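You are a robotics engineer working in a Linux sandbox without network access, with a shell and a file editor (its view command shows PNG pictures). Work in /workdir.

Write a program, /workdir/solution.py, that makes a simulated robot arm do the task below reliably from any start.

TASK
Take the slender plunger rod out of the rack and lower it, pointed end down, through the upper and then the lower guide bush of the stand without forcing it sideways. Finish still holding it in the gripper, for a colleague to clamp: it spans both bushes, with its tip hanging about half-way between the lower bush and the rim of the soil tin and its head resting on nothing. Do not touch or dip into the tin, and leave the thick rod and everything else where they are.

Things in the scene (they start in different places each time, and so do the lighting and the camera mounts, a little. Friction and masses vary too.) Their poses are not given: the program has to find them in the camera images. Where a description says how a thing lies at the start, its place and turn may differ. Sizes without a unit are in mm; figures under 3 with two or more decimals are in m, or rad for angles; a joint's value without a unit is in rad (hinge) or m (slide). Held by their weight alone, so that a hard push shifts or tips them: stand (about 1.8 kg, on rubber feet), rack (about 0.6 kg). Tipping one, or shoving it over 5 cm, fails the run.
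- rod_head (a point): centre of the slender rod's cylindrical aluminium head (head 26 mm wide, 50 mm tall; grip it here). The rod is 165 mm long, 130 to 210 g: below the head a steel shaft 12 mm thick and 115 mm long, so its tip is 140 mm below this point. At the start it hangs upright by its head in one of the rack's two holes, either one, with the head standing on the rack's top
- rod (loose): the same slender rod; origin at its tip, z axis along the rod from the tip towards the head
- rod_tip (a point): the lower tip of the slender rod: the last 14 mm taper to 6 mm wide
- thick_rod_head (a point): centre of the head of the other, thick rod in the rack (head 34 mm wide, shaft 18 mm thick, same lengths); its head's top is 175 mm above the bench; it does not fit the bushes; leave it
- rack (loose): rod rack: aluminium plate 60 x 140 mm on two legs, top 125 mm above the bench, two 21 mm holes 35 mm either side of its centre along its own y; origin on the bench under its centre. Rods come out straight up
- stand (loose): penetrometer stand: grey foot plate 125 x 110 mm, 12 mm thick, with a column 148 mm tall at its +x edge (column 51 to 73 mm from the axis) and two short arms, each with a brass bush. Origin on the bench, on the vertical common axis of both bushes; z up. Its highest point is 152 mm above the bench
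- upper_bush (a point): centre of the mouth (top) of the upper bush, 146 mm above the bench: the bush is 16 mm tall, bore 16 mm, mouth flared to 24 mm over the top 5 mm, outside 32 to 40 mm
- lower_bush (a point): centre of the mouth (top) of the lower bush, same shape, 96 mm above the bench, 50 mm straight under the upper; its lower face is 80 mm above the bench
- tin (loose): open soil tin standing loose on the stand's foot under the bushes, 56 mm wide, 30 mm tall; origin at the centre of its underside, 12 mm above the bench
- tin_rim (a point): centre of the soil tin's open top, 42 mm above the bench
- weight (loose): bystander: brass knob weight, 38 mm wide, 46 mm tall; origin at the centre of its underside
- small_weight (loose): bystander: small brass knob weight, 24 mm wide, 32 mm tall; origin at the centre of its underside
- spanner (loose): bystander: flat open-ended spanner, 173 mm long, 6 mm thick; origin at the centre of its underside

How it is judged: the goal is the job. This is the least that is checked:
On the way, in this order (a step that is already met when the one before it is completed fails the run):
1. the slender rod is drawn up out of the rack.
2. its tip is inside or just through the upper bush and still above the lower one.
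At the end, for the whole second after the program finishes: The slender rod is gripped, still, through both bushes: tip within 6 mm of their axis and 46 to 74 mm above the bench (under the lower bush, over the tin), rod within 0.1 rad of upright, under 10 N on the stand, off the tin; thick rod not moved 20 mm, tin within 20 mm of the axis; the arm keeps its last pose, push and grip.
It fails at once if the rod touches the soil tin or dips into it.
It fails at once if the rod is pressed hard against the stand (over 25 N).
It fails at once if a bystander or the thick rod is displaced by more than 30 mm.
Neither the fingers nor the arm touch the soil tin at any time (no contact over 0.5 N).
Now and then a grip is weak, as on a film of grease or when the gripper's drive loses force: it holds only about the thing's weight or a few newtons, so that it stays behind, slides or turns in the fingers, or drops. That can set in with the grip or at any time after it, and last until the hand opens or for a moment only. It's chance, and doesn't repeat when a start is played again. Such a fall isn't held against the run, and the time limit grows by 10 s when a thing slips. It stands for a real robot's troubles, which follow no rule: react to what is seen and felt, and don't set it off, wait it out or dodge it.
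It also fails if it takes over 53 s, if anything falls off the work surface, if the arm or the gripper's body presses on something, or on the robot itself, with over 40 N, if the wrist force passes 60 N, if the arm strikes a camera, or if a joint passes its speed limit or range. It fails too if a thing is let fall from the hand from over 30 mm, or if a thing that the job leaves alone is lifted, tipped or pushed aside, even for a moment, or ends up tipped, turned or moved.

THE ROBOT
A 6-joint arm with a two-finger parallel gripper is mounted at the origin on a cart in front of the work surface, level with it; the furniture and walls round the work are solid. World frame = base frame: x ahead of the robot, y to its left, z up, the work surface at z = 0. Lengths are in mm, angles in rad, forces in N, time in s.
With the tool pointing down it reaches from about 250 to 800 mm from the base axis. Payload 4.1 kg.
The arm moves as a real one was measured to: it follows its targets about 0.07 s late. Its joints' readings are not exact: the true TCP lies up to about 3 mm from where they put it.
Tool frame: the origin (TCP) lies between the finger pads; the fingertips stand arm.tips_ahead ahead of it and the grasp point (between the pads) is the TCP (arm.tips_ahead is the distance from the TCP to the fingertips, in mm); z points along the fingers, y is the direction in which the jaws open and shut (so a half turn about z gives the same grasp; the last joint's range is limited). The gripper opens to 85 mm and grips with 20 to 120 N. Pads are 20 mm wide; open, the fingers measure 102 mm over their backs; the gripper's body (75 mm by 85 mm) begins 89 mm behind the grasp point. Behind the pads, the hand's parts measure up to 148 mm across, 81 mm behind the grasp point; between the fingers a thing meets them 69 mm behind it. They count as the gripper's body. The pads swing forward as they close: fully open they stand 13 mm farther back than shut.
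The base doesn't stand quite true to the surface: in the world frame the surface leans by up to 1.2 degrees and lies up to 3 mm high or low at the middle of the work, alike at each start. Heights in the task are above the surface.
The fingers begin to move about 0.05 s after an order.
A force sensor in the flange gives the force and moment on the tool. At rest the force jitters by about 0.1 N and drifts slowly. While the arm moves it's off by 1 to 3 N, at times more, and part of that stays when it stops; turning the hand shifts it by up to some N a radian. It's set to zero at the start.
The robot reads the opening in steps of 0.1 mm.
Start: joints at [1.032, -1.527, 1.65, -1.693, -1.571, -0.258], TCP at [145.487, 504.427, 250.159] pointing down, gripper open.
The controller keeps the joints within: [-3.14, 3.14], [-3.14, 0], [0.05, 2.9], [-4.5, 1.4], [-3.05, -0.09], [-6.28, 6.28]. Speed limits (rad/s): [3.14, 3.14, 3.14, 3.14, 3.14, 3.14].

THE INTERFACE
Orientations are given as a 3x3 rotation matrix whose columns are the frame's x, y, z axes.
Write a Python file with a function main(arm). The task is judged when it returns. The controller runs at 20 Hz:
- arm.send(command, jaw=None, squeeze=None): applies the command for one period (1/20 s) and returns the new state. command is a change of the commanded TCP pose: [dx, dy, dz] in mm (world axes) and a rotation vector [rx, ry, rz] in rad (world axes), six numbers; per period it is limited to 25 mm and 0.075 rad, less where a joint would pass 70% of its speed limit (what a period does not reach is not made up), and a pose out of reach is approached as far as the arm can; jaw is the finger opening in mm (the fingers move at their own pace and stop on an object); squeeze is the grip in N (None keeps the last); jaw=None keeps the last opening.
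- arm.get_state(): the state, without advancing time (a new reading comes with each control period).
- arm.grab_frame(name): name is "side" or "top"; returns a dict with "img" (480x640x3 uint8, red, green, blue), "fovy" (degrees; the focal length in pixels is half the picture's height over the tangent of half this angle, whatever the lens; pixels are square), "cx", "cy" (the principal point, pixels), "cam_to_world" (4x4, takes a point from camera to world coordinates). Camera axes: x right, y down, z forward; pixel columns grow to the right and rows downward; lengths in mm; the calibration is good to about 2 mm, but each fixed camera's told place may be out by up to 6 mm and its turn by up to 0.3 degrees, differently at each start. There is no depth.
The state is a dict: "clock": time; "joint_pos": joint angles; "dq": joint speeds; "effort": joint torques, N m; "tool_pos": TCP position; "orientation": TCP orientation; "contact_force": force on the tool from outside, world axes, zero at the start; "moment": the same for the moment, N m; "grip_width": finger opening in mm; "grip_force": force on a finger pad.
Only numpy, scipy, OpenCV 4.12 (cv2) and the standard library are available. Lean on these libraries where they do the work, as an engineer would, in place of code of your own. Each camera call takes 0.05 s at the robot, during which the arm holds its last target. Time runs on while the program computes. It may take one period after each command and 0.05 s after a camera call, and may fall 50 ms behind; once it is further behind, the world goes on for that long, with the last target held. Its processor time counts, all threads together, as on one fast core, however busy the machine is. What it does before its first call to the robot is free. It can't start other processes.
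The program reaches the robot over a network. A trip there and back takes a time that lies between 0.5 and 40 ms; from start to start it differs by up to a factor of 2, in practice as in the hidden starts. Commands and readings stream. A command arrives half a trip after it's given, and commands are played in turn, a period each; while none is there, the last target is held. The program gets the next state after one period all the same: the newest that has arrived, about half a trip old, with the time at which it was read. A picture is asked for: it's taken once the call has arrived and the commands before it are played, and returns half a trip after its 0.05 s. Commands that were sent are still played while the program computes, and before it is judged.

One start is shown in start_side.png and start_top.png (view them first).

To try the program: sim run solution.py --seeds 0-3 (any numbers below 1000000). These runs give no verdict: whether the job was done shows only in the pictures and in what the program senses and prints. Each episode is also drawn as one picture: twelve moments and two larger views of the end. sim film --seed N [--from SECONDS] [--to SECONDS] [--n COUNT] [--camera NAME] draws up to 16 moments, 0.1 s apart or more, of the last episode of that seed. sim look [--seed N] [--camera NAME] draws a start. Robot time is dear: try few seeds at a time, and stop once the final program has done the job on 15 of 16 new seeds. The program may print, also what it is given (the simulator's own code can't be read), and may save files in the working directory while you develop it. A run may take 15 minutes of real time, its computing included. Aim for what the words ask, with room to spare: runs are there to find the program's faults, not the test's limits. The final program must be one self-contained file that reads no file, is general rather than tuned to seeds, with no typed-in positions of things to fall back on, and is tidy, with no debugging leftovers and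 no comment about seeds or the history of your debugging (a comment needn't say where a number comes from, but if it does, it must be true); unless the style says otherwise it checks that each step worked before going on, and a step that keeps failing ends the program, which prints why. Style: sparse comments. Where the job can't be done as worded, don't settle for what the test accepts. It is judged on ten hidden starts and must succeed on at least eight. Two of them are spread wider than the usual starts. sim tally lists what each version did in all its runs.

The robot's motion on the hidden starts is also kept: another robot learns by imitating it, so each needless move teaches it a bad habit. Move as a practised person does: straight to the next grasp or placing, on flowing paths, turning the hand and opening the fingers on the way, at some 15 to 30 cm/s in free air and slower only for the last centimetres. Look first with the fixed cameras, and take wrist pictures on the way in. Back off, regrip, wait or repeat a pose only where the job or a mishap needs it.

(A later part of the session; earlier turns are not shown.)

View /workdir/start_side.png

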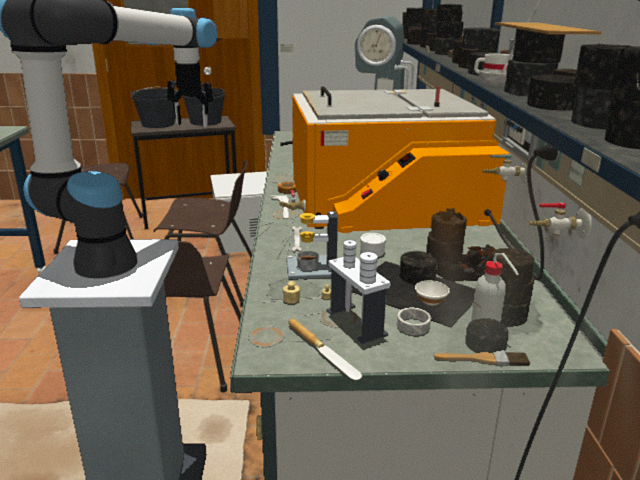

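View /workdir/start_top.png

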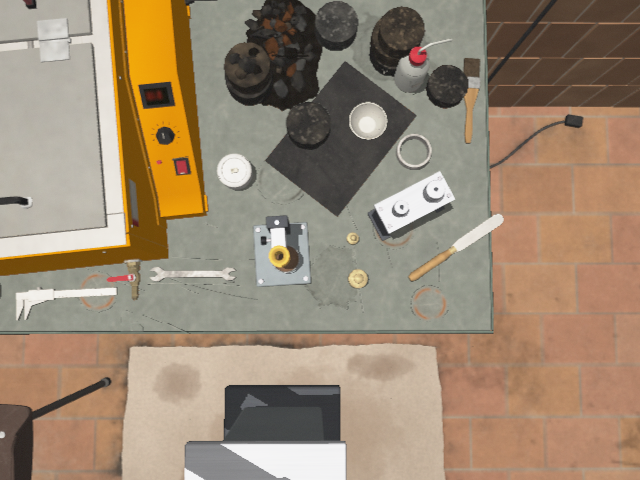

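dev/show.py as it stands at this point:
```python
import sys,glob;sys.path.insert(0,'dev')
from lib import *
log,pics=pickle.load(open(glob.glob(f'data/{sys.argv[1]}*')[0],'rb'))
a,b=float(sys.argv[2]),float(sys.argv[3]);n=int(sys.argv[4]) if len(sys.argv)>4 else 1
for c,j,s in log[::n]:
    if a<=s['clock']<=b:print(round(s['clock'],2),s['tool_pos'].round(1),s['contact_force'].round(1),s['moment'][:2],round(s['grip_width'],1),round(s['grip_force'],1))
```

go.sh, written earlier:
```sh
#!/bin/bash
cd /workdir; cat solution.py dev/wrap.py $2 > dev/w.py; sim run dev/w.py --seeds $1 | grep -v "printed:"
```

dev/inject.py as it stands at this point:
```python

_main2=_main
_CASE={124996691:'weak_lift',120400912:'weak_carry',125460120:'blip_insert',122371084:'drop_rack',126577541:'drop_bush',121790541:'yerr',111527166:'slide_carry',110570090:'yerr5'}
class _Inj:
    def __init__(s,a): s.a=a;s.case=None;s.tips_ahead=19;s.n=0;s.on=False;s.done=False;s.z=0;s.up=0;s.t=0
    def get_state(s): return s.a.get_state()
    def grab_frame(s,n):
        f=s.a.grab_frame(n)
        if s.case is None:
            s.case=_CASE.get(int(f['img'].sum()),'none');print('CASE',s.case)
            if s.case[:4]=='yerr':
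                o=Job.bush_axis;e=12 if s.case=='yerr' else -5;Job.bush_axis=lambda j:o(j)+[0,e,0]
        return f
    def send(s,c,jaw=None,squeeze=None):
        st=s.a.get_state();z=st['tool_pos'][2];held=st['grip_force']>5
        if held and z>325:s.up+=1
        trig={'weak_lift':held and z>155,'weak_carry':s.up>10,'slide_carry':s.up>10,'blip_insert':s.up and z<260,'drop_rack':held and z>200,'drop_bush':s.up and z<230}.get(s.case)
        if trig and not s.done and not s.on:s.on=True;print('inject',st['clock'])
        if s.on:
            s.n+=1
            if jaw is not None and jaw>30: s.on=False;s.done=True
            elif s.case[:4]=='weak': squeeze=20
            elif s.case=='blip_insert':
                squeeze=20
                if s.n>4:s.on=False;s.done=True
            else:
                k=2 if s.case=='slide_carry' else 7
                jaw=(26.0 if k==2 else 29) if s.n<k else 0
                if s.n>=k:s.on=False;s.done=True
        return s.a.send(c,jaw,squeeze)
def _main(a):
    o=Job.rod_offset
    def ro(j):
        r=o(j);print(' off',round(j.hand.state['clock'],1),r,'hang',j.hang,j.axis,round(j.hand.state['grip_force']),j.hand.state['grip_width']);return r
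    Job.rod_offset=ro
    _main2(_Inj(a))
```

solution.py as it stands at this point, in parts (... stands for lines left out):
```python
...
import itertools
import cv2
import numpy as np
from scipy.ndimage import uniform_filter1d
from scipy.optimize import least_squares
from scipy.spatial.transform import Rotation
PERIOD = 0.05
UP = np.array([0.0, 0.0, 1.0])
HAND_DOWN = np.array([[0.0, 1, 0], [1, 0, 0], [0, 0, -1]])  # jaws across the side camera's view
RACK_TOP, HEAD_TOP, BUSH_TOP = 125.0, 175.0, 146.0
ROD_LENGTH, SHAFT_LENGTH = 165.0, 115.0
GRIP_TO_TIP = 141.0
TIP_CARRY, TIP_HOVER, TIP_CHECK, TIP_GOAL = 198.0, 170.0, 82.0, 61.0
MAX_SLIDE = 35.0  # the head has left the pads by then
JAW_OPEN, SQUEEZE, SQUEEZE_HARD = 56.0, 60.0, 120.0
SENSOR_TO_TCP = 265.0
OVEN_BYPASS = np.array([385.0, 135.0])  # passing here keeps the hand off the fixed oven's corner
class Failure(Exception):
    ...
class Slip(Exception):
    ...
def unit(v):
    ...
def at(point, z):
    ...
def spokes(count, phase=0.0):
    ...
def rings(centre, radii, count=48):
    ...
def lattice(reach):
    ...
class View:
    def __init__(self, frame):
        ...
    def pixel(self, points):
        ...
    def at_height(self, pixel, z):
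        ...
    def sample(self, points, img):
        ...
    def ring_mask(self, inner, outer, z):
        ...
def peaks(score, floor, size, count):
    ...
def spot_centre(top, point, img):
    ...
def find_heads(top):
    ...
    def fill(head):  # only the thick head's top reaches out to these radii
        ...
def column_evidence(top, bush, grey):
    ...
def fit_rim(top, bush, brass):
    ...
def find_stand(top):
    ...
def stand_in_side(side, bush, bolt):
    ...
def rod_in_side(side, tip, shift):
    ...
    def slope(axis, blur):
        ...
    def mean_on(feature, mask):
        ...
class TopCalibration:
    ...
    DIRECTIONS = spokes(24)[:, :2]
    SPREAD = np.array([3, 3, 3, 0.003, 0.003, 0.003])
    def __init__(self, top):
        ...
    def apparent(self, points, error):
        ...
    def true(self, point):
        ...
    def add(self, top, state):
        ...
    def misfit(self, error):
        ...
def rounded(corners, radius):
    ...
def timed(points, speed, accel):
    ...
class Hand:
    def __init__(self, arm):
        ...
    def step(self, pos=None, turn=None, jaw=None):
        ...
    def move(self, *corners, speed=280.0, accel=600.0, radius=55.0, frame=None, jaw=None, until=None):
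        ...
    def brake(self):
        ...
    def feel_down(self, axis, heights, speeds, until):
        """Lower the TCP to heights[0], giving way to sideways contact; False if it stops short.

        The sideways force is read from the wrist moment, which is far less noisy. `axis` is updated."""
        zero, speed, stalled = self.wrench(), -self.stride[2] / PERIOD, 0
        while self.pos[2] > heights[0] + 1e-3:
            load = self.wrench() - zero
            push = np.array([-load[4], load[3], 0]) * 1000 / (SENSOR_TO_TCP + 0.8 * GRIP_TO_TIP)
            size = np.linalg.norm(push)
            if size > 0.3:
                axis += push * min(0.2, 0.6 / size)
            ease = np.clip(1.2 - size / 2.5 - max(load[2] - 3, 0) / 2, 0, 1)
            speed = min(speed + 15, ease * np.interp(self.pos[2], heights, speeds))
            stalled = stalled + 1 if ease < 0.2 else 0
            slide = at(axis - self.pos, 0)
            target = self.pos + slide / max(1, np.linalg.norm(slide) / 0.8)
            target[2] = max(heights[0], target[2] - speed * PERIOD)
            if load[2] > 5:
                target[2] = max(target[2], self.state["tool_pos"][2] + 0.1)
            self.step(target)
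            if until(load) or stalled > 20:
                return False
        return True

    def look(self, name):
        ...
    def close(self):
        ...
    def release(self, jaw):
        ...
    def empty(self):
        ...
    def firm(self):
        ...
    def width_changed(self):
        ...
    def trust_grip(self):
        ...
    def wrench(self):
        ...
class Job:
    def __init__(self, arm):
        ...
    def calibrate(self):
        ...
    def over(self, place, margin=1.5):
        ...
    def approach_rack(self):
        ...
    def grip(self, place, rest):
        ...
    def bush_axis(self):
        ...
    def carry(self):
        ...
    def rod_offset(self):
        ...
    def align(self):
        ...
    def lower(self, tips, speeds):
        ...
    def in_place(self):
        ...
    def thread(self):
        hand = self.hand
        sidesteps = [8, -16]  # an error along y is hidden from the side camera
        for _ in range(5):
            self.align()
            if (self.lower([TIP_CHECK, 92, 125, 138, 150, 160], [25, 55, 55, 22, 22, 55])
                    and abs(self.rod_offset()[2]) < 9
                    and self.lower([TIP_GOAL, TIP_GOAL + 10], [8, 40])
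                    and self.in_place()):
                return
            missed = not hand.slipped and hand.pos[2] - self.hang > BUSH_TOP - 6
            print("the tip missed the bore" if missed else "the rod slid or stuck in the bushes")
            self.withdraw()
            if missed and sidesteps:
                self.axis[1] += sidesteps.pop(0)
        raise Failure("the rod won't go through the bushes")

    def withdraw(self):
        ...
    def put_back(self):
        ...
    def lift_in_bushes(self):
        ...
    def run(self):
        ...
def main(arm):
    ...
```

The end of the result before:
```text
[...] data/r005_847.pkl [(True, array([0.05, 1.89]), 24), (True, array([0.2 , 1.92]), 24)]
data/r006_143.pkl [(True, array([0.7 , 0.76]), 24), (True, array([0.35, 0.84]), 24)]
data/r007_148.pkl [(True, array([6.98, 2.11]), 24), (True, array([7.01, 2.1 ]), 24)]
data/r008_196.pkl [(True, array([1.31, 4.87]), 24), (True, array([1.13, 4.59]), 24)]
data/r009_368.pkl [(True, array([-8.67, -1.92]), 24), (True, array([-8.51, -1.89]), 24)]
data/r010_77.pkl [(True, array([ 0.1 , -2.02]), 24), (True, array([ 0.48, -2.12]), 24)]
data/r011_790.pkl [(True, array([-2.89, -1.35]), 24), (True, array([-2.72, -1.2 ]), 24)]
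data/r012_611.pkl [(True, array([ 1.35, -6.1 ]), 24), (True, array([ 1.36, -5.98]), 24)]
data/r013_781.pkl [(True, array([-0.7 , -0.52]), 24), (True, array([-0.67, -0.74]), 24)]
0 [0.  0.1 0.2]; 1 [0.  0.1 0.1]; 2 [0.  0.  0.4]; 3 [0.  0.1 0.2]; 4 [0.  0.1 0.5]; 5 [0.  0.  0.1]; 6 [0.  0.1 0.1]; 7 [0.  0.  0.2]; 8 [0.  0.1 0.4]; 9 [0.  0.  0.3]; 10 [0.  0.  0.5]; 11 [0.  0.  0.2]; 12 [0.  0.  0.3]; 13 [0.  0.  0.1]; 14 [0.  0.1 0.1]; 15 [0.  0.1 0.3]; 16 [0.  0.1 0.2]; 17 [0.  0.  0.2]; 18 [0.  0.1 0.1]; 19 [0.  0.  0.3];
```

```bash
cd /workdir; dev/go.sh 0-7 dev/inject.py | grep -v drawn
```

```text
seed 0: ran (12.67 s, 0.05 s of it while the program computed)
  peaks (forces smoothed over 0.04 s; joint_speed as a share of its limit): {'wrist_N': 4.27, 'joint_speed': 0.32}
    CASE weak_lift
    inject 5.6333
     off 8.2 [ 0. -0. -3.] hang 141.0 [484.46 -16.46 146.  ] 59 23.084
     off 10.5 [0.  0.  0.5] hang 144.0 [484.46 -16.46 146.  ] 59 23.084
     off 11.4 [0.  0.  0.5] hang 144.0 [484.46 -16.46 146.  ] 59 23.084
    done: the rod is held through both bushes
    log r016_98 grip [23.08 59.39] [23.08 59.64]
seed 1: ran (11.25 s, 0.05 s of it while the program computed)
  peaks (forces smoothed over 0.04 s; joint_speed as a share of its limit): {'wrist_N': 5.38, 'joint_speed': 0.28}
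    CASE weak_carry
    inject 5.8417
     off 6.8 [ 1.   -0.01  0.5 ] hang 141.0 [ 502.47 -252.46  146.  ] 59 23.2
     off 9.1 [-0.5   0.01  1.  ] hang 140.5 [ 501.47 -252.45  146.  ] 59 23.2
     off 9.9 [-0.5   0.01  0.  ] hang 140.5 [ 501.47 -252.45  146.  ] 59 23.2
    done: the rod is held through both bushes
    log r014_742 grip [23.2  59.05] [23.2  59.41]
seed 2: ran (11.89 s, 0.05 s of it while the program computed)
  peaks (forces smoothed over 0.04 s; joint_speed as a share of its limit): {'wrist_N': 4.55, 'joint_speed': 0.28}
    CASE blip_insert
     off 7.5 [ 0.5  0.  -2. ] hang 141.0 [479.93  59.11 146.  ] 59 23.084
    inject 9.1083
     off 9.8 [0. 0. 1.] hang 143.0 [479.19  58.79 146.  ] 59 23.084
     off 10.6 [0.5  0.01 0.5 ] hang 143.0 [479.19  58.79 146.  ] 59 23.084
    done: the rod is held through both bushes
    log r015_609 grip [23.08 59.31] [23.08 59.64]
seed 3: ran (13.97 s, 0.05 s of it while the program computed)
  peaks (forces smoothed over 0.04 s; joint_speed as a share of its limit): {'wrist_N': 6.03, 'joint_speed': 0.29}
    CASE drop_rack
    inject 4.975
    the grip gave way
     off 9.5 [ 0.5  -0.02 -0.5 ] hang 141.0 [ 511.03 -244.75  146.  ] 59 23.2
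     off 11.8 [-0.5   0.02  1.  ] hang 141.5 [ 510.34 -245.68  146.  ] 59 23.2
     off 12.7 [-0.5   0.02  0.5 ] hang 141.5 [ 510.34 -245.68  146.  ] 59 23.2
    done: the rod is held through both bushes
    log r017_190 grip [23.2  59.12] [23.2  60.41]
seed 4: ran (13.89 s)
  peaks (forces smoothed over 0.04 s; joint_speed as a share of its limit): {'wrist_N': 5.07, 'joint_speed': 0.28}
    CASE drop_bush
     off 7.3 [ 0.5  -0.02 -1.5 ] hang 141.0 [525.33 -75.77 146.  ] 60 23.2
    inject 9.5083
     off 9.6 [0. 0. 1.] hang 142.5 [524.83 -75.75 146.  ] 0 28.652
    the rod slid or stuck in the bushes
    the rod fell into the bushes
     off 12.6 [0. 0. 0.] hang 141.0 [524.83 -75.75 146.  ] 60 23.2
    done: the rod is held through both bushes
    log r018_121 grip [23.2  59.53] [23.2  60.72]
seed 5: stopped at 63.00 s: out of time (63.0 s, 0.05 s of it while the program computed)
  peaks (forces smoothed over 0.04 s; joint_speed as a share of its limit): {'wrist_N': 13.26, 'joint_speed': 0.27}
    CASE yerr
     off 7.4 [-0.5  -0.02  4.  ] hang 141.0 [ 462.32 -369.19  146.  ] 124 20.416
seed 6: ran (12.17 s, 0.05 s of it while the program computed)
  peaks (forces smoothed over 0.04 s; joint_speed as a share of its limit): {'wrist_N': 5.35, 'joint_speed': 0.32}
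    CASE slide_carry
    inject 6.6333
     off 7.7 [ 0.5  -0.02 -3.  ] hang 141.0 [535.62  36.37 146.  ] 119 20.648
     off 10.0 [ 1.   -0.05  0.5 ] hang 144.0 [534.95  36.09 146.  ] 120 20.648
     off 10.9 [ 1.   -0.05  0.  ] hang 144.0 [534.95  36.09 146.  ] 120 20.648
    done: the rod is held through both bushes
    log r020_242 grip [20.65  3.8 ] [ 25.75 119.58]
seed 7: ran (11.59 s)
  peaks (forces smoothed over 0.04 s; joint_speed as a share of its limit): {'wrist_N': 4.59, 'joint_speed': 0.27}
    CASE yerr5
     off 7.0 [ 2.5  -0.15 -2.  ] hang 141.0 [ 538.04 -280.85  146.  ] 59 23.2
     off 9.4 [0. 0. 2.] hang 143.0 [ 535.28 -278.6   146.  ] 59 23.2
     off 10.3 [0.  0.  1.5] hang 143.0 [ 535.26 -278.46  146.  ] 59 23.2
    done: the rod is held through both bushes
    log r019_847 grip [23.2  59.27] [23.2  59.78]
8 run
```

```bash
cd /workdir; sim film --seed 5 --from 5 --to 13 --n 8 --camera side; ls data | tail -22 | tr '\n' ' '; python3 dev/show.py r019 7.5 9.5 2
```

```text
picture: /workdir/pics/part_0_5.png
r019_847.pkl r020_242.pkl s0.pkl s1.pkl s10.pkl s11.pkl s12.pkl s13.pkl s14.pkl s15.pkl s16.pkl s17.pkl s18.pkl s19.pkl s2.pkl s3.pkl s4.pkl s5.pkl s6.pkl s7.pkl s8.pkl s9.pkl 7.56 [ 535.5 -280.7  291.5] [-0.4  0.8 -1.5] [0.04 0.02] 23.2 59.3
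7.66 [ 535.5 -280.7  289.3] [-0.1  1.4 -1.4] [0.04 0.02] 23.2 59.3
7.76 [ 535.5 -280.7  287.1] [-0.9  1.1 -1.2] [0.05 0.02] 23.2 59.3
7.86 [ 535.5 -280.7  284.9] [-0.1  1.1 -0.9] [0.04 0.02] 23.2 59.3
7.96 [ 535.5 -280.7  282.7] [-0.7  1.  -1.1] [0.04 0.02] 23.2 59.3
8.06 [ 535.5 -280.7  280.5] [-0.6  1.  -1.3] [0.03 0.01] 23.2 59.3
8.16 [ 535.5 -280.7  278. ] [-1.   1.  -1.6] [0.03 0.02] 23.2 59.3
8.26 [ 535.5 -280.7  274.9] [-0.7  0.5 -1.1] [0.13 0.04] 23.2 59.3
8.36 [ 535.5 -280.5  271. ] [-0.   1.7 -1.3] [0.53 0.07] 23.2 59.4
8.46 [ 535.5 -280.1  266.8] [-0.5  2.5 -1.4] [0.77 0.11] 23.2 59.3
8.56 [ 535.4 -279.4  264. ] [-0.3  1.8 -0.9] [0.51 0.08] 23.2 59.4
8.66 [ 535.3 -278.9  261. ] [-0.3  1.4 -1.1] [0.25 0.05] 23.2 59.3
8.76 [ 535.3 -278.6  256.3] [-0.6  0.5 -0.8] [0.11 0.03] 23.2 59.3
8.86 [ 535.2 -278.6  250.9] [-0.3  0.8 -1.4] [0.06 0.01] 23.2 59.3
8.96 [ 535.2 -278.5  245.3] [-0.1  1.3 -1.1] [0.08 0.02] 23.2 59.3
9.06 [ 535.2 -278.5  239.8] [-0.4  1.2 -1.6] [0.11 0.02] 23.2 59.3
9.16 [ 535.2 -278.5  234.3] [-0.   1.2 -1.7] [0.13 0.03] 23.2 59.3
9.26 [ 535.2 -278.5  229.4] [-0.7  0.8 -2.4] [0.12 0.04] 23.2 59.3
9.36 [ 535.2 -278.5  225.9] [-0.8  0.9 -1.9] [0.12 0.01] 23.2 59.3
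```

View /workdir/pics/part_0_5.png

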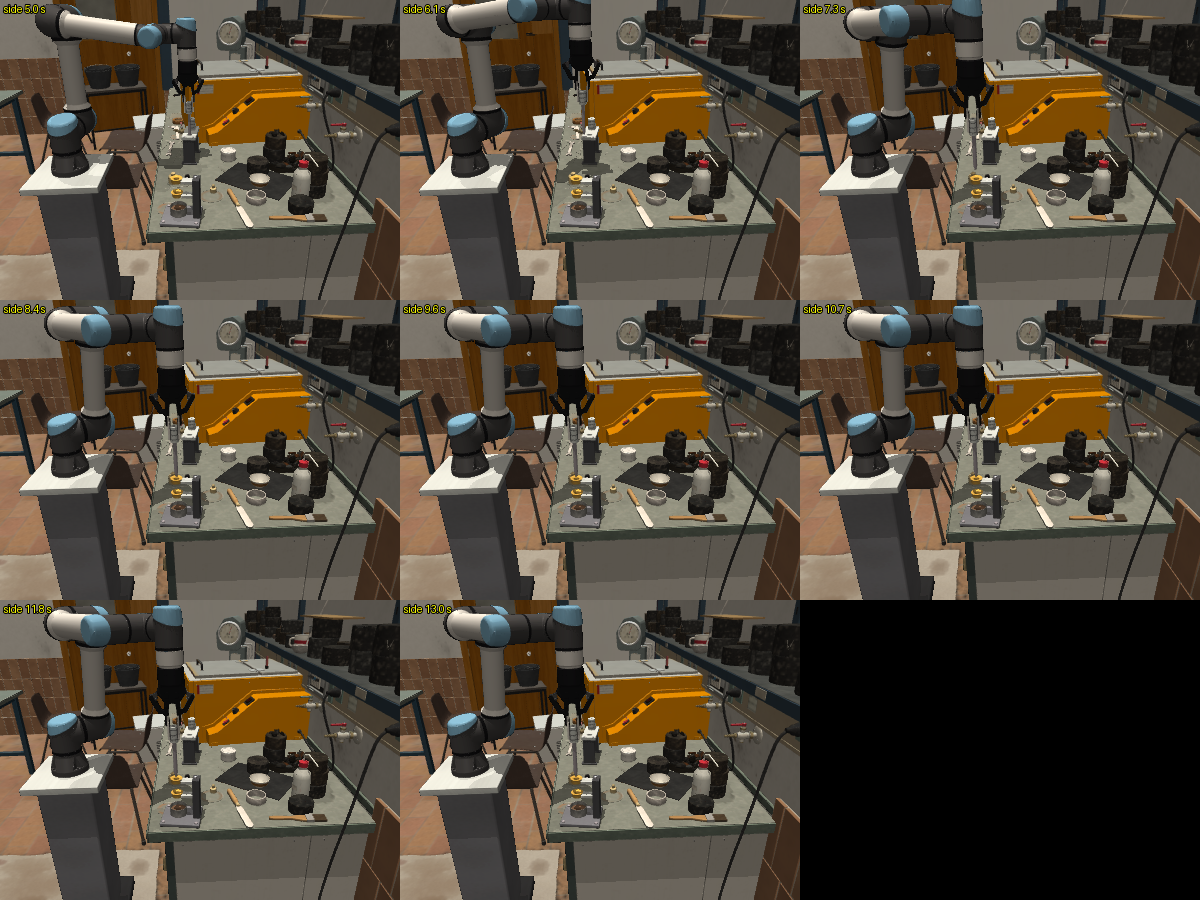

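```bash
cd /workdir; python3 - <<'E'
s=open('solution.py').read()
s=s.replace('''        zero, speed, stalled = self.wrench(), -self.stride[2] / PERIOD, 0
''','''        zero, speed, trail = self.wrench(), -self.stride[2] / PERIOD, []
''').replace('''            stalled = stalled + 1 if ease < 0.2 else 0
''','').replace('''            if until(load) or stalled > 20:
''','''            trail.append(target[2])
            if until(load) or (len(trail) > 16 and min(trail[:-16]) - min(trail) < 0.7):
''')
s=s.replace('''        sidesteps = [8, -16]  # an error along y is hidden from the side camera
''','''        sidestep = 0
''').replace('''            missed = not hand.slipped and hand.pos[2] - self.hang > BUSH_TOP - 6
''','''            above = hand.pos[2] - self.hang - BUSH_TOP
            missed = above > -9 and not hand.slipped
''').replace('''            if missed and sidesteps:
                self.axis[1] += sidesteps.pop(0)
''','''            if missed:  # the side camera takes an error along y for one in height
                sidestep = -2 * sidestep if abs(sidestep) == 12 else -np.copysign(12, above)
                self.axis[1] += sidestep
''')
open('solution.py','w').write(s)
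s=open('dev/inject.py').read()
s=s.replace("def get_state(s): return s.a.get_state()","""def fake(s,st):
        if s.on and s.case[:4] in('weak','blip'): st=dict(st);st['grip_force']*=.5
        return st
    def get_state(s): return s.fake(s.a.get_state())""").replace("return s.a.send(c,jaw,squeeze)","return s.fake(s.a.send(c,jaw,squeeze))").replace("squeeze=20","pass")
open('dev/inject.py','w').write(s)
E
dev/go.sh 0-2 dev/inject.py | grep -v drawn;dev/go.sh 5 dev/inject.py | grep -v drawn
```

```text
seed 0: ran (18.47 s, 0.06 s of it while the program computed)
  peaks (forces smoothed over 0.04 s; joint_speed as a share of its limit): {'wrist_N': 4.55, 'joint_speed': 0.32}
    CASE weak_lift
    inject 5.6417
    the grip gave way
    the grip gave way
     off 14.0 [ 0. -0. -3.] hang 141.0 [484.46 -16.46 146.  ] 60 23.084
     off 16.3 [0.  0.  0.5] hang 144.0 [484.46 -16.52 146.  ] 60 23.084
     off 17.2 [0.  0.  0.5] hang 144.0 [484.46 -16.52 146.  ] 60 23.084
    done: the rod is held through both bushes
    log r022_98 grip [20.42 14.4 ] [ 25.29 123.85]
seed 1: ran (21.97 s)
  peaks (forces smoothed over 0.04 s; joint_speed as a share of its limit): {'wrist_N': 5.63, 'joint_speed': 0.28}
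    CASE weak_carry
    inject 5.7917
     off 6.7 [ 1.   -0.01  0.  ] hang 141.0 [ 502.45 -252.48  146.  ] 62 20.764000000000003
    the grip is too poor for threading
     off 17.5 [ 1.   -0.01  0.5 ] hang 141.0 [ 502.52 -252.51  146.  ] 59 23.2
     off 19.9 [-0.5   0.01  1.  ] hang 140.5 [ 501.52 -252.49  146.  ] 59 23.2
     off 20.7 [0. 0. 0.] hang 140.5 [ 501.52 -252.49  146.  ] 59 23.2
    done: the rod is held through both bushes
    log r023_742 grip [20.76  9.59] [ 25.52 123.67]
seed 2: ran (14.91 s, 0.05 s of it while the program computed)
  peaks (forces smoothed over 0.04 s; joint_speed as a share of its limit): {'wrist_N': 4.55, 'joint_speed': 0.28}
    CASE blip_insert
     off 7.5 [ 0.5  0.  -2. ] hang 141.0 [479.93  59.11 146.  ] 59 23.084
    inject 9.1083
    the rod slid or stuck in the bushes
     off 10.3 [-0.5  -0.01 -1.  ] hang 143.0 [479.19  58.79 146.  ] 124 20.648
     off 12.8 [0.5  0.01 2.  ] hang 144.0 [479.63  58.67 146.  ] 124 20.648
     off 13.6 [1.   0.01 1.  ] hang 144.0 [479.63  58.67 146.  ] 124 20.648
    done: the rod is held through both bushes
    log r021_609 grip [20.65 59.31] [ 23.08 123.86]
3 run
seed 5: ran (14.26 s, 0.05 s of it while the program computed)
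  peaks (forces smoothed over 0.04 s; joint_speed as a share of its limit): {'wrist_N': 18.62, 'joint_speed': 0.27}
    CASE yerr
     off 7.4 [-1.   -0.04  8.  ] hang 141.0 [ 462.32 -369.19  146.  ] 59 23.2
    the tip missed the bore
     off 9.6 [-1.5  -0.06 -5.5 ] hang 133.0 [ 462.25 -380.43  146.  ] 60 23.2
     off 12.1 [0.5  0.02 0.5 ] hang 138.5 [ 463.75 -380.37  146.  ] 60 23.2
     off 12.9 [1.   0.04 0.  ] hang 138.5 [ 463.75 -380.37  146.  ] 60 23.2
    done: the rod is held through both bushes
    log r024_481 grip [23.2  59.46] [23.2 62. ]
1 run
```

```bash
cd /workdir; python3 dev/show.py r022 5.4 11.8 | cut -c1-100; echo; python3 dev/show.py r023 6.7 15.8 5
```

```text
5.44 [ 471.8 -352.   151.3] [-3.8  0.7  3.6] [0.12 0.14] 23.1 60.0
5.49 [ 471.8 -351.9  151.4] [-2.5 -0.2  0.3] [-0.05 -0.01] 23.1 59.6
5.54 [ 471.7 -351.8  151.8] [-3.1  0.  -2.4] [0.03 0.12] 23.1 59.5
5.59 [ 471.6 -351.7  152.9] [-3.9  0.4 -2.5] [0.02 0.11] 23.1 59.5
5.64 [ 471.6 -351.7  155.3] [-3.4  0.3 -3. ] [0.03 0.1 ] 23.1 59.5
5.69 [ 471.6 -351.7  159.1] [-3.   0.1 -2.6] [0.02 0.09] 23.1 59.4
5.74 [ 471.6 -351.7  164.1] [-2.6  0.1 -0.8] [0.05 0.11] 20.4 123.7
5.79 [ 471.8 -351.9  168.3] [-2.7 -0.4  0.1] [0.03 0.09] 20.4 123.8
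5.84 [ 471.9 -352.   170. ] [-2.5  0.1 -1.2] [0.03 0.09] 20.4 123.8
5.89 [ 471.8 -351.9  169.8] [-3.2  0.1 -1.8] [0.03 0.09] 20.4 123.8
5.94 [ 471.7 -351.8  169. ] [-2.8  0.2 -2.2] [0.03 0.1 ] 20.4 123.8
5.99 [ 471.7 -351.8  168.2] [-2.7  0.9 -2. ] [0.03 0.1 ] 20.4 123.8
6.04 [ 471.7 -351.8  167.5] [-2.8  0.2 -1.6] [0.04 0.1 ] 20.4 123.8
6.09 [ 471.7 -351.8  166.8] [-2.7  0.4 -2. ] [0.03 0.1 ] 20.4 123.8
6.14 [ 471.7 -351.8  166.1] [-3.1  0.4 -1.6] [0.03 0.1 ] 20.4 123.8
6.19 [ 471.7 -351.8  165.4] [-3.   0.1 -2. ] [0.03 0.1 ] 20.4 123.8
6.24 [ 471.7 -351.8  164.7] [-3.2  0.6 -1.8] [0.02 0.1 ] 20.4 123.8
6.29 [ 471.7 -351.8  164. ] [-3.2 -0.2 -1.5] [0.03 0.1 ] 20.4 123.8
6.34 [ 471.7 -351.8  163.3] [-2.8  0.3 -1.6] [0.03 0.09] 20.4 123.8
6.39 [ 471.7 -351.8  162.6] [-2.8 -0.1 -1.3] [0.02 0.1 ] 20.4 123.8
6.44 [ 471.7 -351.8  161.9] [-3.2  0.5 -1.6] [0.03 0.1 ] 20.4 123.8
6.49 [ 471.7 -351.8  161.2] [-3.1  0.3 -1.6] [0.03 0.11] 20.4 123.8
6.54 [ 471.7 -351.8  160.5] [-3.2  0.2 -1.2] [0.03 0.11] 20.4 123.8
6.59 [ 471.7 -351.8  159.8] [-3.1  0.4 -1.6] [0.04 0.11] 20.4 123.8
6.64 [ 471.7 -351.8  159.1] [-2.9  0.1 -1.1] [0.03 0.11] 20.4 123.8
6.69 [ 471.7 -351.8  158.4] [-2.7  0.5 -1.2] [0.04 0.11] 20.4 123.8
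6.74 [ 471.7 -351.8  157.7] [-3.2  0.6 -1.4] [0.04 0.11] 20.4 123.8
6.79 [ 471.7 -351.8  157. ] [-3.1  0.3 -1.5] [0.03 0.11] 20.4 123.8
6.84 [ 471.7 -351.8  156.3] [-3.2  0.4 -1.5] [0.03 0.11] 20.4 123.8
6.89 [ 471.7 -351.8  155.6] [-3.   0.1 -0.7] [0.03 0.1 ] 20.4 123.8
6.94 [ 471.7 -351.8  154.9] [-3.2  0.5 -1.3] [0.03 0.11] 20.4 123.8
6.99 [ 471.7 -351.8  154.2] [-2.8  0.4 -1.2] [0.03 0.11] 20.4 123.8
7.04 [ 471.7 -351.8  153.5] [-3.1  0.3 -1.3] [0.02 0.11] 20.4 123.8
7.09 [ 471.7 -351.8  152.8] [-3.5  0.6 -1.5] [0.03 0.11] 20.4 123.8
7.14 [ 471.7 -351.8  152.2] [-3.   0.4 -1.1] [0.03 0.11] 20.4 123.8
7.19 [ 471.6 -351.8  151.8] [-2.9  0.5 -1. ] [0.04 0.11] 25.3 14.4
7.24 [ 471.7 -351.8  151.9] [-2.7  0.6  0.2] [0.03 0.1 ] 32.6 0.0
7.29 [ 471.7 -351.9  152. ] [-3.2  0.8  0. ] [0.03 0.1 ] 40.1 0.0
7.34 [ 471.7 -351.9  152. ] [-2.9  0.2  0.1] [0.02 0.1 ] 42.0 0.0
7.39 [ 471.7 -351.9  151.9] [-3.   0.3  0.4] [0.03 0.1 ] 42.0 0.0
7.44 [ 471.7 -351.9  151.7] [-3.1  0.3 -0. ] [0.02 0.1 ] 42.0 0.0
7.49 [ 471.7 -351.9  151.5] [-2.8  0.4  0.2] [0.02 0.1 ] 42.0 0.0
7.54 [ 471.7 -351.9  151.2] [-2.6  1.1  0.2] [0.02 0.1 ] 42.0 0.0
7.59 [ 471.7 -351.8  151. ] [-2.7  0.4 -0. ] [0.03 0.09] 42.0 0.0
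7.64 [ 471.7 -351.9  151. ] [-2.5  0.6  0.1] [0.03 0.09] 37.2 0.0
7.69 [ 471.7 -351.9  151. ] [-2.2  0.7 -0. ] [0.03 0.09] 29.8 0.0
7.74 [ 471.8 -351.9  151.1] [-5.1  2.5 10.1] [0.63 0.78] 23.1 58.5
7.79 [ 471.8 -352.   151.3] [-3.   1.   3.2] [0.15 0.23] 23.1 60.2
7.84 [ 471.8 -352.   151.3] [-2.8  0.7  3.2] [0.12 0.19] 23.1 60.2
7.89 [ 471.8 -351.9  151.4] [-2.1  0.1 -0. ] [-0.08 -0.  ] 23.1 59.9
7.94 [ 471.7 -351.8  151.8] [-2.7  0.7 -2.1] [0.03 0.09] 23.1 59.7
7.99 [ 471.6 -351.7  152.9] [-3.3 -0.1 -2.7] [0.03 0.1 ] 23.1 59.7
8.04 [ 471.6 -351.7  155.3] [-3.   0.7 -3.1] [0.03 0.09] 23.1 59.7
8.09 [ 471.6 -351.7  159.1] [-3.1  0.8 -2.7] [0.03 0.1 ] 23.1 59.7
8.14 [ 471.5 -351.7  164.4] [-3.6  0.  -2.8] [0.03 0.1 ] 23.7 46.2
8.19 [ 471.6 -351.7  171. ] [-3.1  0.8 -1.2] [0.03 0.11] 23.8 44.2
8.24 [ 471.8 -351.9  177. ] [-3.1  0.2 -0.2] [0.01 0.1 ] 23.8 43.9
8.29 [ 471.9 -352.   180.8] [-2.7  0.3 -0.7] [0.02 0.1 ] 23.8 43.8
8.34 [ 471.9 -352.   182.1] [-3.3  0.2 -0.4] [0.02 0.1 ] 23.8 43.8
8.39 [ 471.8 -351.9  181.8] [-3.3 -0.1 -1.4] [0.03 0.11] 23.8 43.8
8.44 [ 471.7 -351.8  181. ] [-3.6  0.3 -1.8] [0.03 0.11] 23.8 43.8
8.49 [ 471.7 -351.8  180.2] [-2.7  0.1 -1.8] [0.02 0.1 ] 23.8 43.8
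8.54 [ 471.7 -351.8  179.5] [-2.7  0.4 -1.6] [0.03 0.1 ] 23.8 43.8
8.59 [ 471.7 -351.8  178.8] [-3.   0.3 -1.8] [0.02 0.1 ] 23.8 43.8
8.64 [ 471.7 -351.8  178.1] [-3.3 -0.2 -1.6] [0.03 0.1 ] 23.8 43.8
8.69 [ 471.7 -351.8  177.4] [-3.2  0.2 -1.5] [0.02 0.1 ] 23.8 43.8
8.74 [ 471.7 -351.8  176.7] [-3.   0.1 -1.3] [0.03 0.1 ] 23.8 43.8
8.79 [ 471.7 -351.8  176. ] [-2.7  0.2 -1.5] [0.02 0.11] 23.8 43.8
8.84 [ 471.7 -351.8  175.3] [-3.   0.3 -1.4] [0.03 0.1 ] 23.8 43.8
8.89 [ 471.7 -351.8  174.6] [-3.2  0.2 -1.3] [0.03 0.1 ] 23.8 43.8
8.94 [ 471.7 -351.8  173.9] [-3.1 -0.  -1.5] [0.03 0.11] 23.8 43.8
8.99 [ 471.7 -351.8  173.2] [-3.2  0.  -0.9] [0.01 0.1 ] 23.8 43.8
9.04 [ 471.7 -351.8  172.5] [-3.3  0.  -1.2] [0.02 0.12] 23.8 43.8
9.09 [ 471.7 -351.8  171.8] [-3.6  0.1 -1.1] [0.02 0.11] 23.8 43.8
9.14 [ 471.7 -351.8  171.1] [-3.   0.4 -1.1] [0.03 0.11] 23.8 43.8
9.19 [ 471.7 -351.8  170.4] [-3.2 -0.3 -1.1] [0.02 0.11] 23.8 43.8
9.24 [ 471.7 -351.8  169.7] [-3.2  0.2 -1.3] [0.02 0.12] 23.8 43.8
9.29 [ 471.7 -351.8  169. ] [-2.6  0.1 -1.5] [0.02 0.11] 23.8 43.8
9.34 [ 471.7 -351.8  168.3] [-2.6  0.4 -1.4] [0.03 0.1 ] 23.8 43.8
9.39 [ 471.7 -351.8  167.6] [-3.3  0.6 -1.3] [0.03 0.1 ] 23.8 43.8
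9.44 [ 471.7 -351.8  166.9] [-3.4  0.4 -0.8] [0.03 0.12] 23.8 43.8
9.49 [ 471.7 -351.8  166.2] [-3.1  0.  -1.6] [0.02 0.1 ] 23.8 43.8
9.54 [ 471.7 -351.8  165.5] [-2.8  0.1 -1.8] [0.01 0.1 ] 23.8 43.8
9.59 [ 471.7 -351.8  164.8] [-2.8  0.1 -1.2] [0.02 0.11] 23.8 43.8
9.64 [ 471.7 -351.8  164.1] [-2.5 -0.3 -1.3] [0.02 0.11] 23.8 43.8
9.69 [ 471.7 -351.8  163.4] [-2.8  0.2 -1.4] [0.01 0.11] 23.8 43.8
9.74 [ 471.7 -351.8  162.7] [-3.5  0.1 -1.3] [0.02 0.1 ] 23.8 43.8
9.79 [ 471.7 -351.8  162. ] [-3.3  0.3 -1.4] [0.02 0.11] 23.8 43.8
9.84 [ 471.7 -351.8  161.3] [-2.8 -0.1 -0.9] [0.03 0.1 ] 23.8 43.8
9.89 [ 471.7 -351.8  160.6] [-3.5 -0.3 -1.2] [0.02 0.11] 23.8 43.8
9.94 [ 471.7 -351.8  159.9] [-2.9  0.3 -1.3] [0.01 0.11] 23.8 43.8
9.99 [ 471.7 -351.8  159.2] [-3.3  0.2 -1.3] [0.01 0.11] 23.8 43.8
10.04 [ 471.7 -351.8  158.5] [-3.5  0.3 -1.2] [0.02 0.11] 23.8 43.8
10.09 [ 471.7 -351.8  157.8] [-3.1  0.3 -1. ] [0.04 0.11] 23.8 43.8
10.14 [ 471.7 -351.8  157.1] [-3.   0.7 -1.3] [0.03 0.1 ] 23.8 43.8
10.19 [ 471.7 -351.8  156.4] [-2.6  0.8 -1. ] [0.02 0.1 ] 23.8 43.8
10.24 [ 471.7 -351.8  155.7] [-3.   0.3 -1. ] [0.03 0.1 ] 23.8 43.8
10.29 [ 471.7 -351.8  155. ] [-2.9 -0.3 -1.3] [0.02 0.1 ] 23.8 43.8
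10.34 [ 471.7 -351.8  154.3] [-2.9  0.  -1.4] [0.02 0.11] 23.8 43.8
10.39 [ 471.7 -351.8  153.6] [-3.   0.5 -1.9] [0.02 0.11] 23.8 43.8
10.44 [ 471.7 -351.8  152.9] [-3.1  0.8 -1.1] [0.03 0.1 ] 23.8 43.8
10.49 [ 471.7 -351.8  152.2] [-3.1  0.1 -1.8] [0.03 0.1 ] 23.8 43.8
10.54 [ 471.6 -351.7  151.9] [-2.8  0.5 -1.5] [0.03 0.11] 23.8 43.8
10.59 [ 471.6 -351.8  151.8] [-2.8  0.5  0.4] [0.03 0.11] 28.5 0.0
10.64 [ 471.7 -351.8  151.9] [-3.2  0.   0.1] [0.02 0.11] 36.0 0.0
10.69 [ 471.7 -351.9  152. ] [-3.   0.5  0.5] [0.03 0.11] 41.6 0.0
10.74 [ 471.7 -351.9  152. ] [-2.9  0.1  0.3] [0.03 0.1 ] 42.0 0.0
10.79 [ 471.7 -351.9  151.9] [-3.3  0.1  0.2] [0.03 0.11] 42.0 0.0
10.84 [ 471.7 -351.9  151.7] [-2.9  0.3  0.2] [0.03 0.11] 42.0 0.0
10.89 [ 471.7 -351.9  151.5] [-3.   0.2  0.8] [0.03 0.11] 42.0 0.0
10.94 [ 471.7 -351.9  151.2] [-2.9  0.2  0.1] [0.03 0.11] 42.0 0.0
10.99 [ 471.7 -351.8  151. ] [-3.2  0.7 -0.1] [0.03 0.1 ] 42.0 0.0
11.04 [ 471.7 -351.8  151. ] [-3.1  0.5  0. ] [0.03 0.1 ] 37.2 0.0
11.09 [ 471.7 -351.9  151. ] [-2.9  0.7  0.2] [0.02 0.11] 29.8 0.0
11.14 [ 471.7 -351.9  151.1] [-6.   2.  10.3] [0.63 0.82] 23.1 58.5
11.19 [ 471.8 -352.   151.3] [-3.6  0.9  3.5] [0.14 0.24] 23.1 60.2
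11.24 [ 471.8 -352.   151.3] [-3.3  0.7  2.7] [0.11 0.2 ] 23.1 60.1
11.29 [ 471.8 -351.9  151.4] [-3.  -0.1 -0.5] [-0.08  0.01] 23.1 59.8
11.34 [ 471.7 -351.8  151.8] [-3.2  0.7 -2.7] [0.04 0.11] 23.1 59.7
11.39 [ 471.6 -351.7  152.9] [-3.1  0.2 -2.4] [0.03 0.11] 23.1 59.7
11.44 [ 471.6 -351.7  155.3] [-3.  -0.3 -3.7] [0.02 0.1 ] 23.1 59.6
11.49 [ 471.6 -351.7  159.1] [-3.3  0.6 -3.9] [0.03 0.1 ] 23.1 59.6
11.54 [ 471.5 -351.7  164.3] [-2.8 -0.2 -3.9] [0.03 0.09] 23.1 59.6
11.59 [ 471.6 -351.7  171.2] [-3.4  0.7 -2.5] [0.03 0.1 ] 23.1 59.6
11.64 [ 471.6 -351.7  179.5] [-3.2 -0.4 -1.7] [0.03 0.11] 23.1 59.6
11.69 [ 471.6 -351.7  189.4] [-3.4 -0.7 -2. ] [0.03 0.1 ] 23.1 59.6
11.74 [ 471.6 -351.7  200.6] [-2.6 -1.4 -2.8] [0.03 0.1 ] 23.1 59.6
11.79 [ 471.7 -351.8  213.1] [-3.3 -0.1 -2.9] [0.03 0.1 ] 23.1 59.6

6.87 [ 501.8 -252.3  311.3] [ 1.9  2.1 -2. ] [ 0.03 -0.01] 20.8 123.6
7.12 [ 501.8 -251.9  324.2] [ 0.6  2.1 -2. ] [-0.04 -0.01] 20.8 123.6
7.37 [ 499.8 -240.1  344.8] [ 1.   0.4 -1. ] [-0.07 -0.02] 20.8 123.6
7.62 [ 494.1 -206.4  348.8] [ 0.9  0.5 -2.6] [-0.09 -0.02] 20.8 123.6
7.87 [ 484.4 -148.8  348.8] [ 1.   1.1 -2.1] [-0.03 -0.01] 20.8 123.6
8.12 [473.  -81.8 348.9] [ 1.4  2.1 -1.5] [0.12 0.01] 20.8 123.6
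8.37 [464.5 -31.9 348.9] [ 0.8  1.9 -0.8] [0.13 0.01] 20.8 123.6
8.62 [460.1  -6.  339.7] [ 1.4  2.3 -1.6] [0.1  0.01] 20.8 123.6
8.87 [458.9   0.3 314.9] [ 0.9  1.3 -1.8] [ 0.04 -0.01] 20.8 123.7
9.12 [458.9   0.2 304.1] [ 1.6  1.3 -1.6] [ 0.03 -0.  ] 20.8 123.7
9.37 [458.9   0.2 299.4] [ 1.6  1.3 -1.3] [ 0.03 -0.01] 20.8 123.7
9.62 [458.9   0.2 292.4] [ 1.3  2.  -1. ] [ 0.03 -0.01] 20.8 123.7
9.87 [458.9   0.2 285.4] [ 1.5  1.3 -1.6] [ 0.03 -0.01] 20.8 123.7
10.12 [459.    0.2 278.4] [ 1.6  1.4 -1.5] [ 0.03 -0.01] 20.8 123.7
10.37 [458.9   0.2 271.4] [ 1.5  1.4 -1.4] [ 0.03 -0.01] 20.8 123.7
10.62 [458.9   0.2 264.4] [ 2.1  1.8 -1.8] [ 0.02 -0.01] 20.8 123.7
10.87 [459.    0.2 256.8] [ 1.   1.8 -1.2] [ 0.03 -0.01] 20.8 123.7
11.12 [459.    0.2 240.1] [ 1.6  1.4 -0.9] [ 0.03 -0.01] 20.8 123.7
11.37 [458.9   0.2 212.8] [ 2.   1.9 -0.9] [ 0.03 -0.01] 20.8 123.7
11.62 [458.8   0.2 192.9] [ 0.7  1.5 -2.2] [ 0.03 -0.  ] 20.8 123.7
11.87 [458.9   0.2 185.9] [ 1.2  1.4 -1.5] [ 0.03 -0.01] 20.8 123.7
12.12 [458.9   0.2 182.4] [ 1.6  1.6 -1.4] [ 0.03 -0.  ] 20.8 123.7
12.37 [458.9   0.2 178.9] [ 1.3  1.5 -1.6] [ 0.03 -0.01] 20.8 123.7
12.62 [458.9   0.2 175.4] [ 1.7  1.8 -0.8] [ 0.04 -0.01] 20.8 123.7
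12.87 [458.9   0.2 171.9] [ 1.5  1.7 -1.5] [ 0.04 -0.  ] 20.8 123.7
13.12 [458.9   0.2 168.4] [ 1.7  1.8 -1.3] [ 0.03 -0.01] 20.8 123.7
13.37 [458.9   0.2 164.9] [ 2.   1.7 -1. ] [ 0.03 -0.01] 20.8 123.7
13.62 [458.9   0.2 161.4] [ 1.4  1.5 -1.7] [ 0.03 -0.  ] 20.8 123.7
13.87 [458.9   0.2 157.9] [ 1.9  2.1 -1.8] [ 0.03 -0.  ] 20.8 123.7
14.12 [458.9   0.2 154.4] [ 1.7  1.5 -1.6] [ 0.03 -0.01] 20.8 123.7
14.37 [458.9   0.2 151.8] [ 1.1  1.7 -1.4] [0.03 0.02] 25.5 9.6
14.62 [459.    0.2 151.7] [1.2 1.8 0.2] [ 0.02 -0.01] 42.0 0.0
14.87 [459.    0.2 151. ] [1.2 1.7 0.1] [ 0.02 -0.01] 29.8 0.0
15.12 [458.9   0.2 151.8] [ 0.7  1.6 -2.1] [0.04 0.02] 23.2 59.5
15.37 [458.8   0.3 171.2] [ 1.9  0.8 -2.9] [0.02 0.  ] 23.2 59.5
15.62 [459.    0.2 226.5] [ 0.9  1.5 -2.7] [0.02 0.01] 23.2 59.5
```

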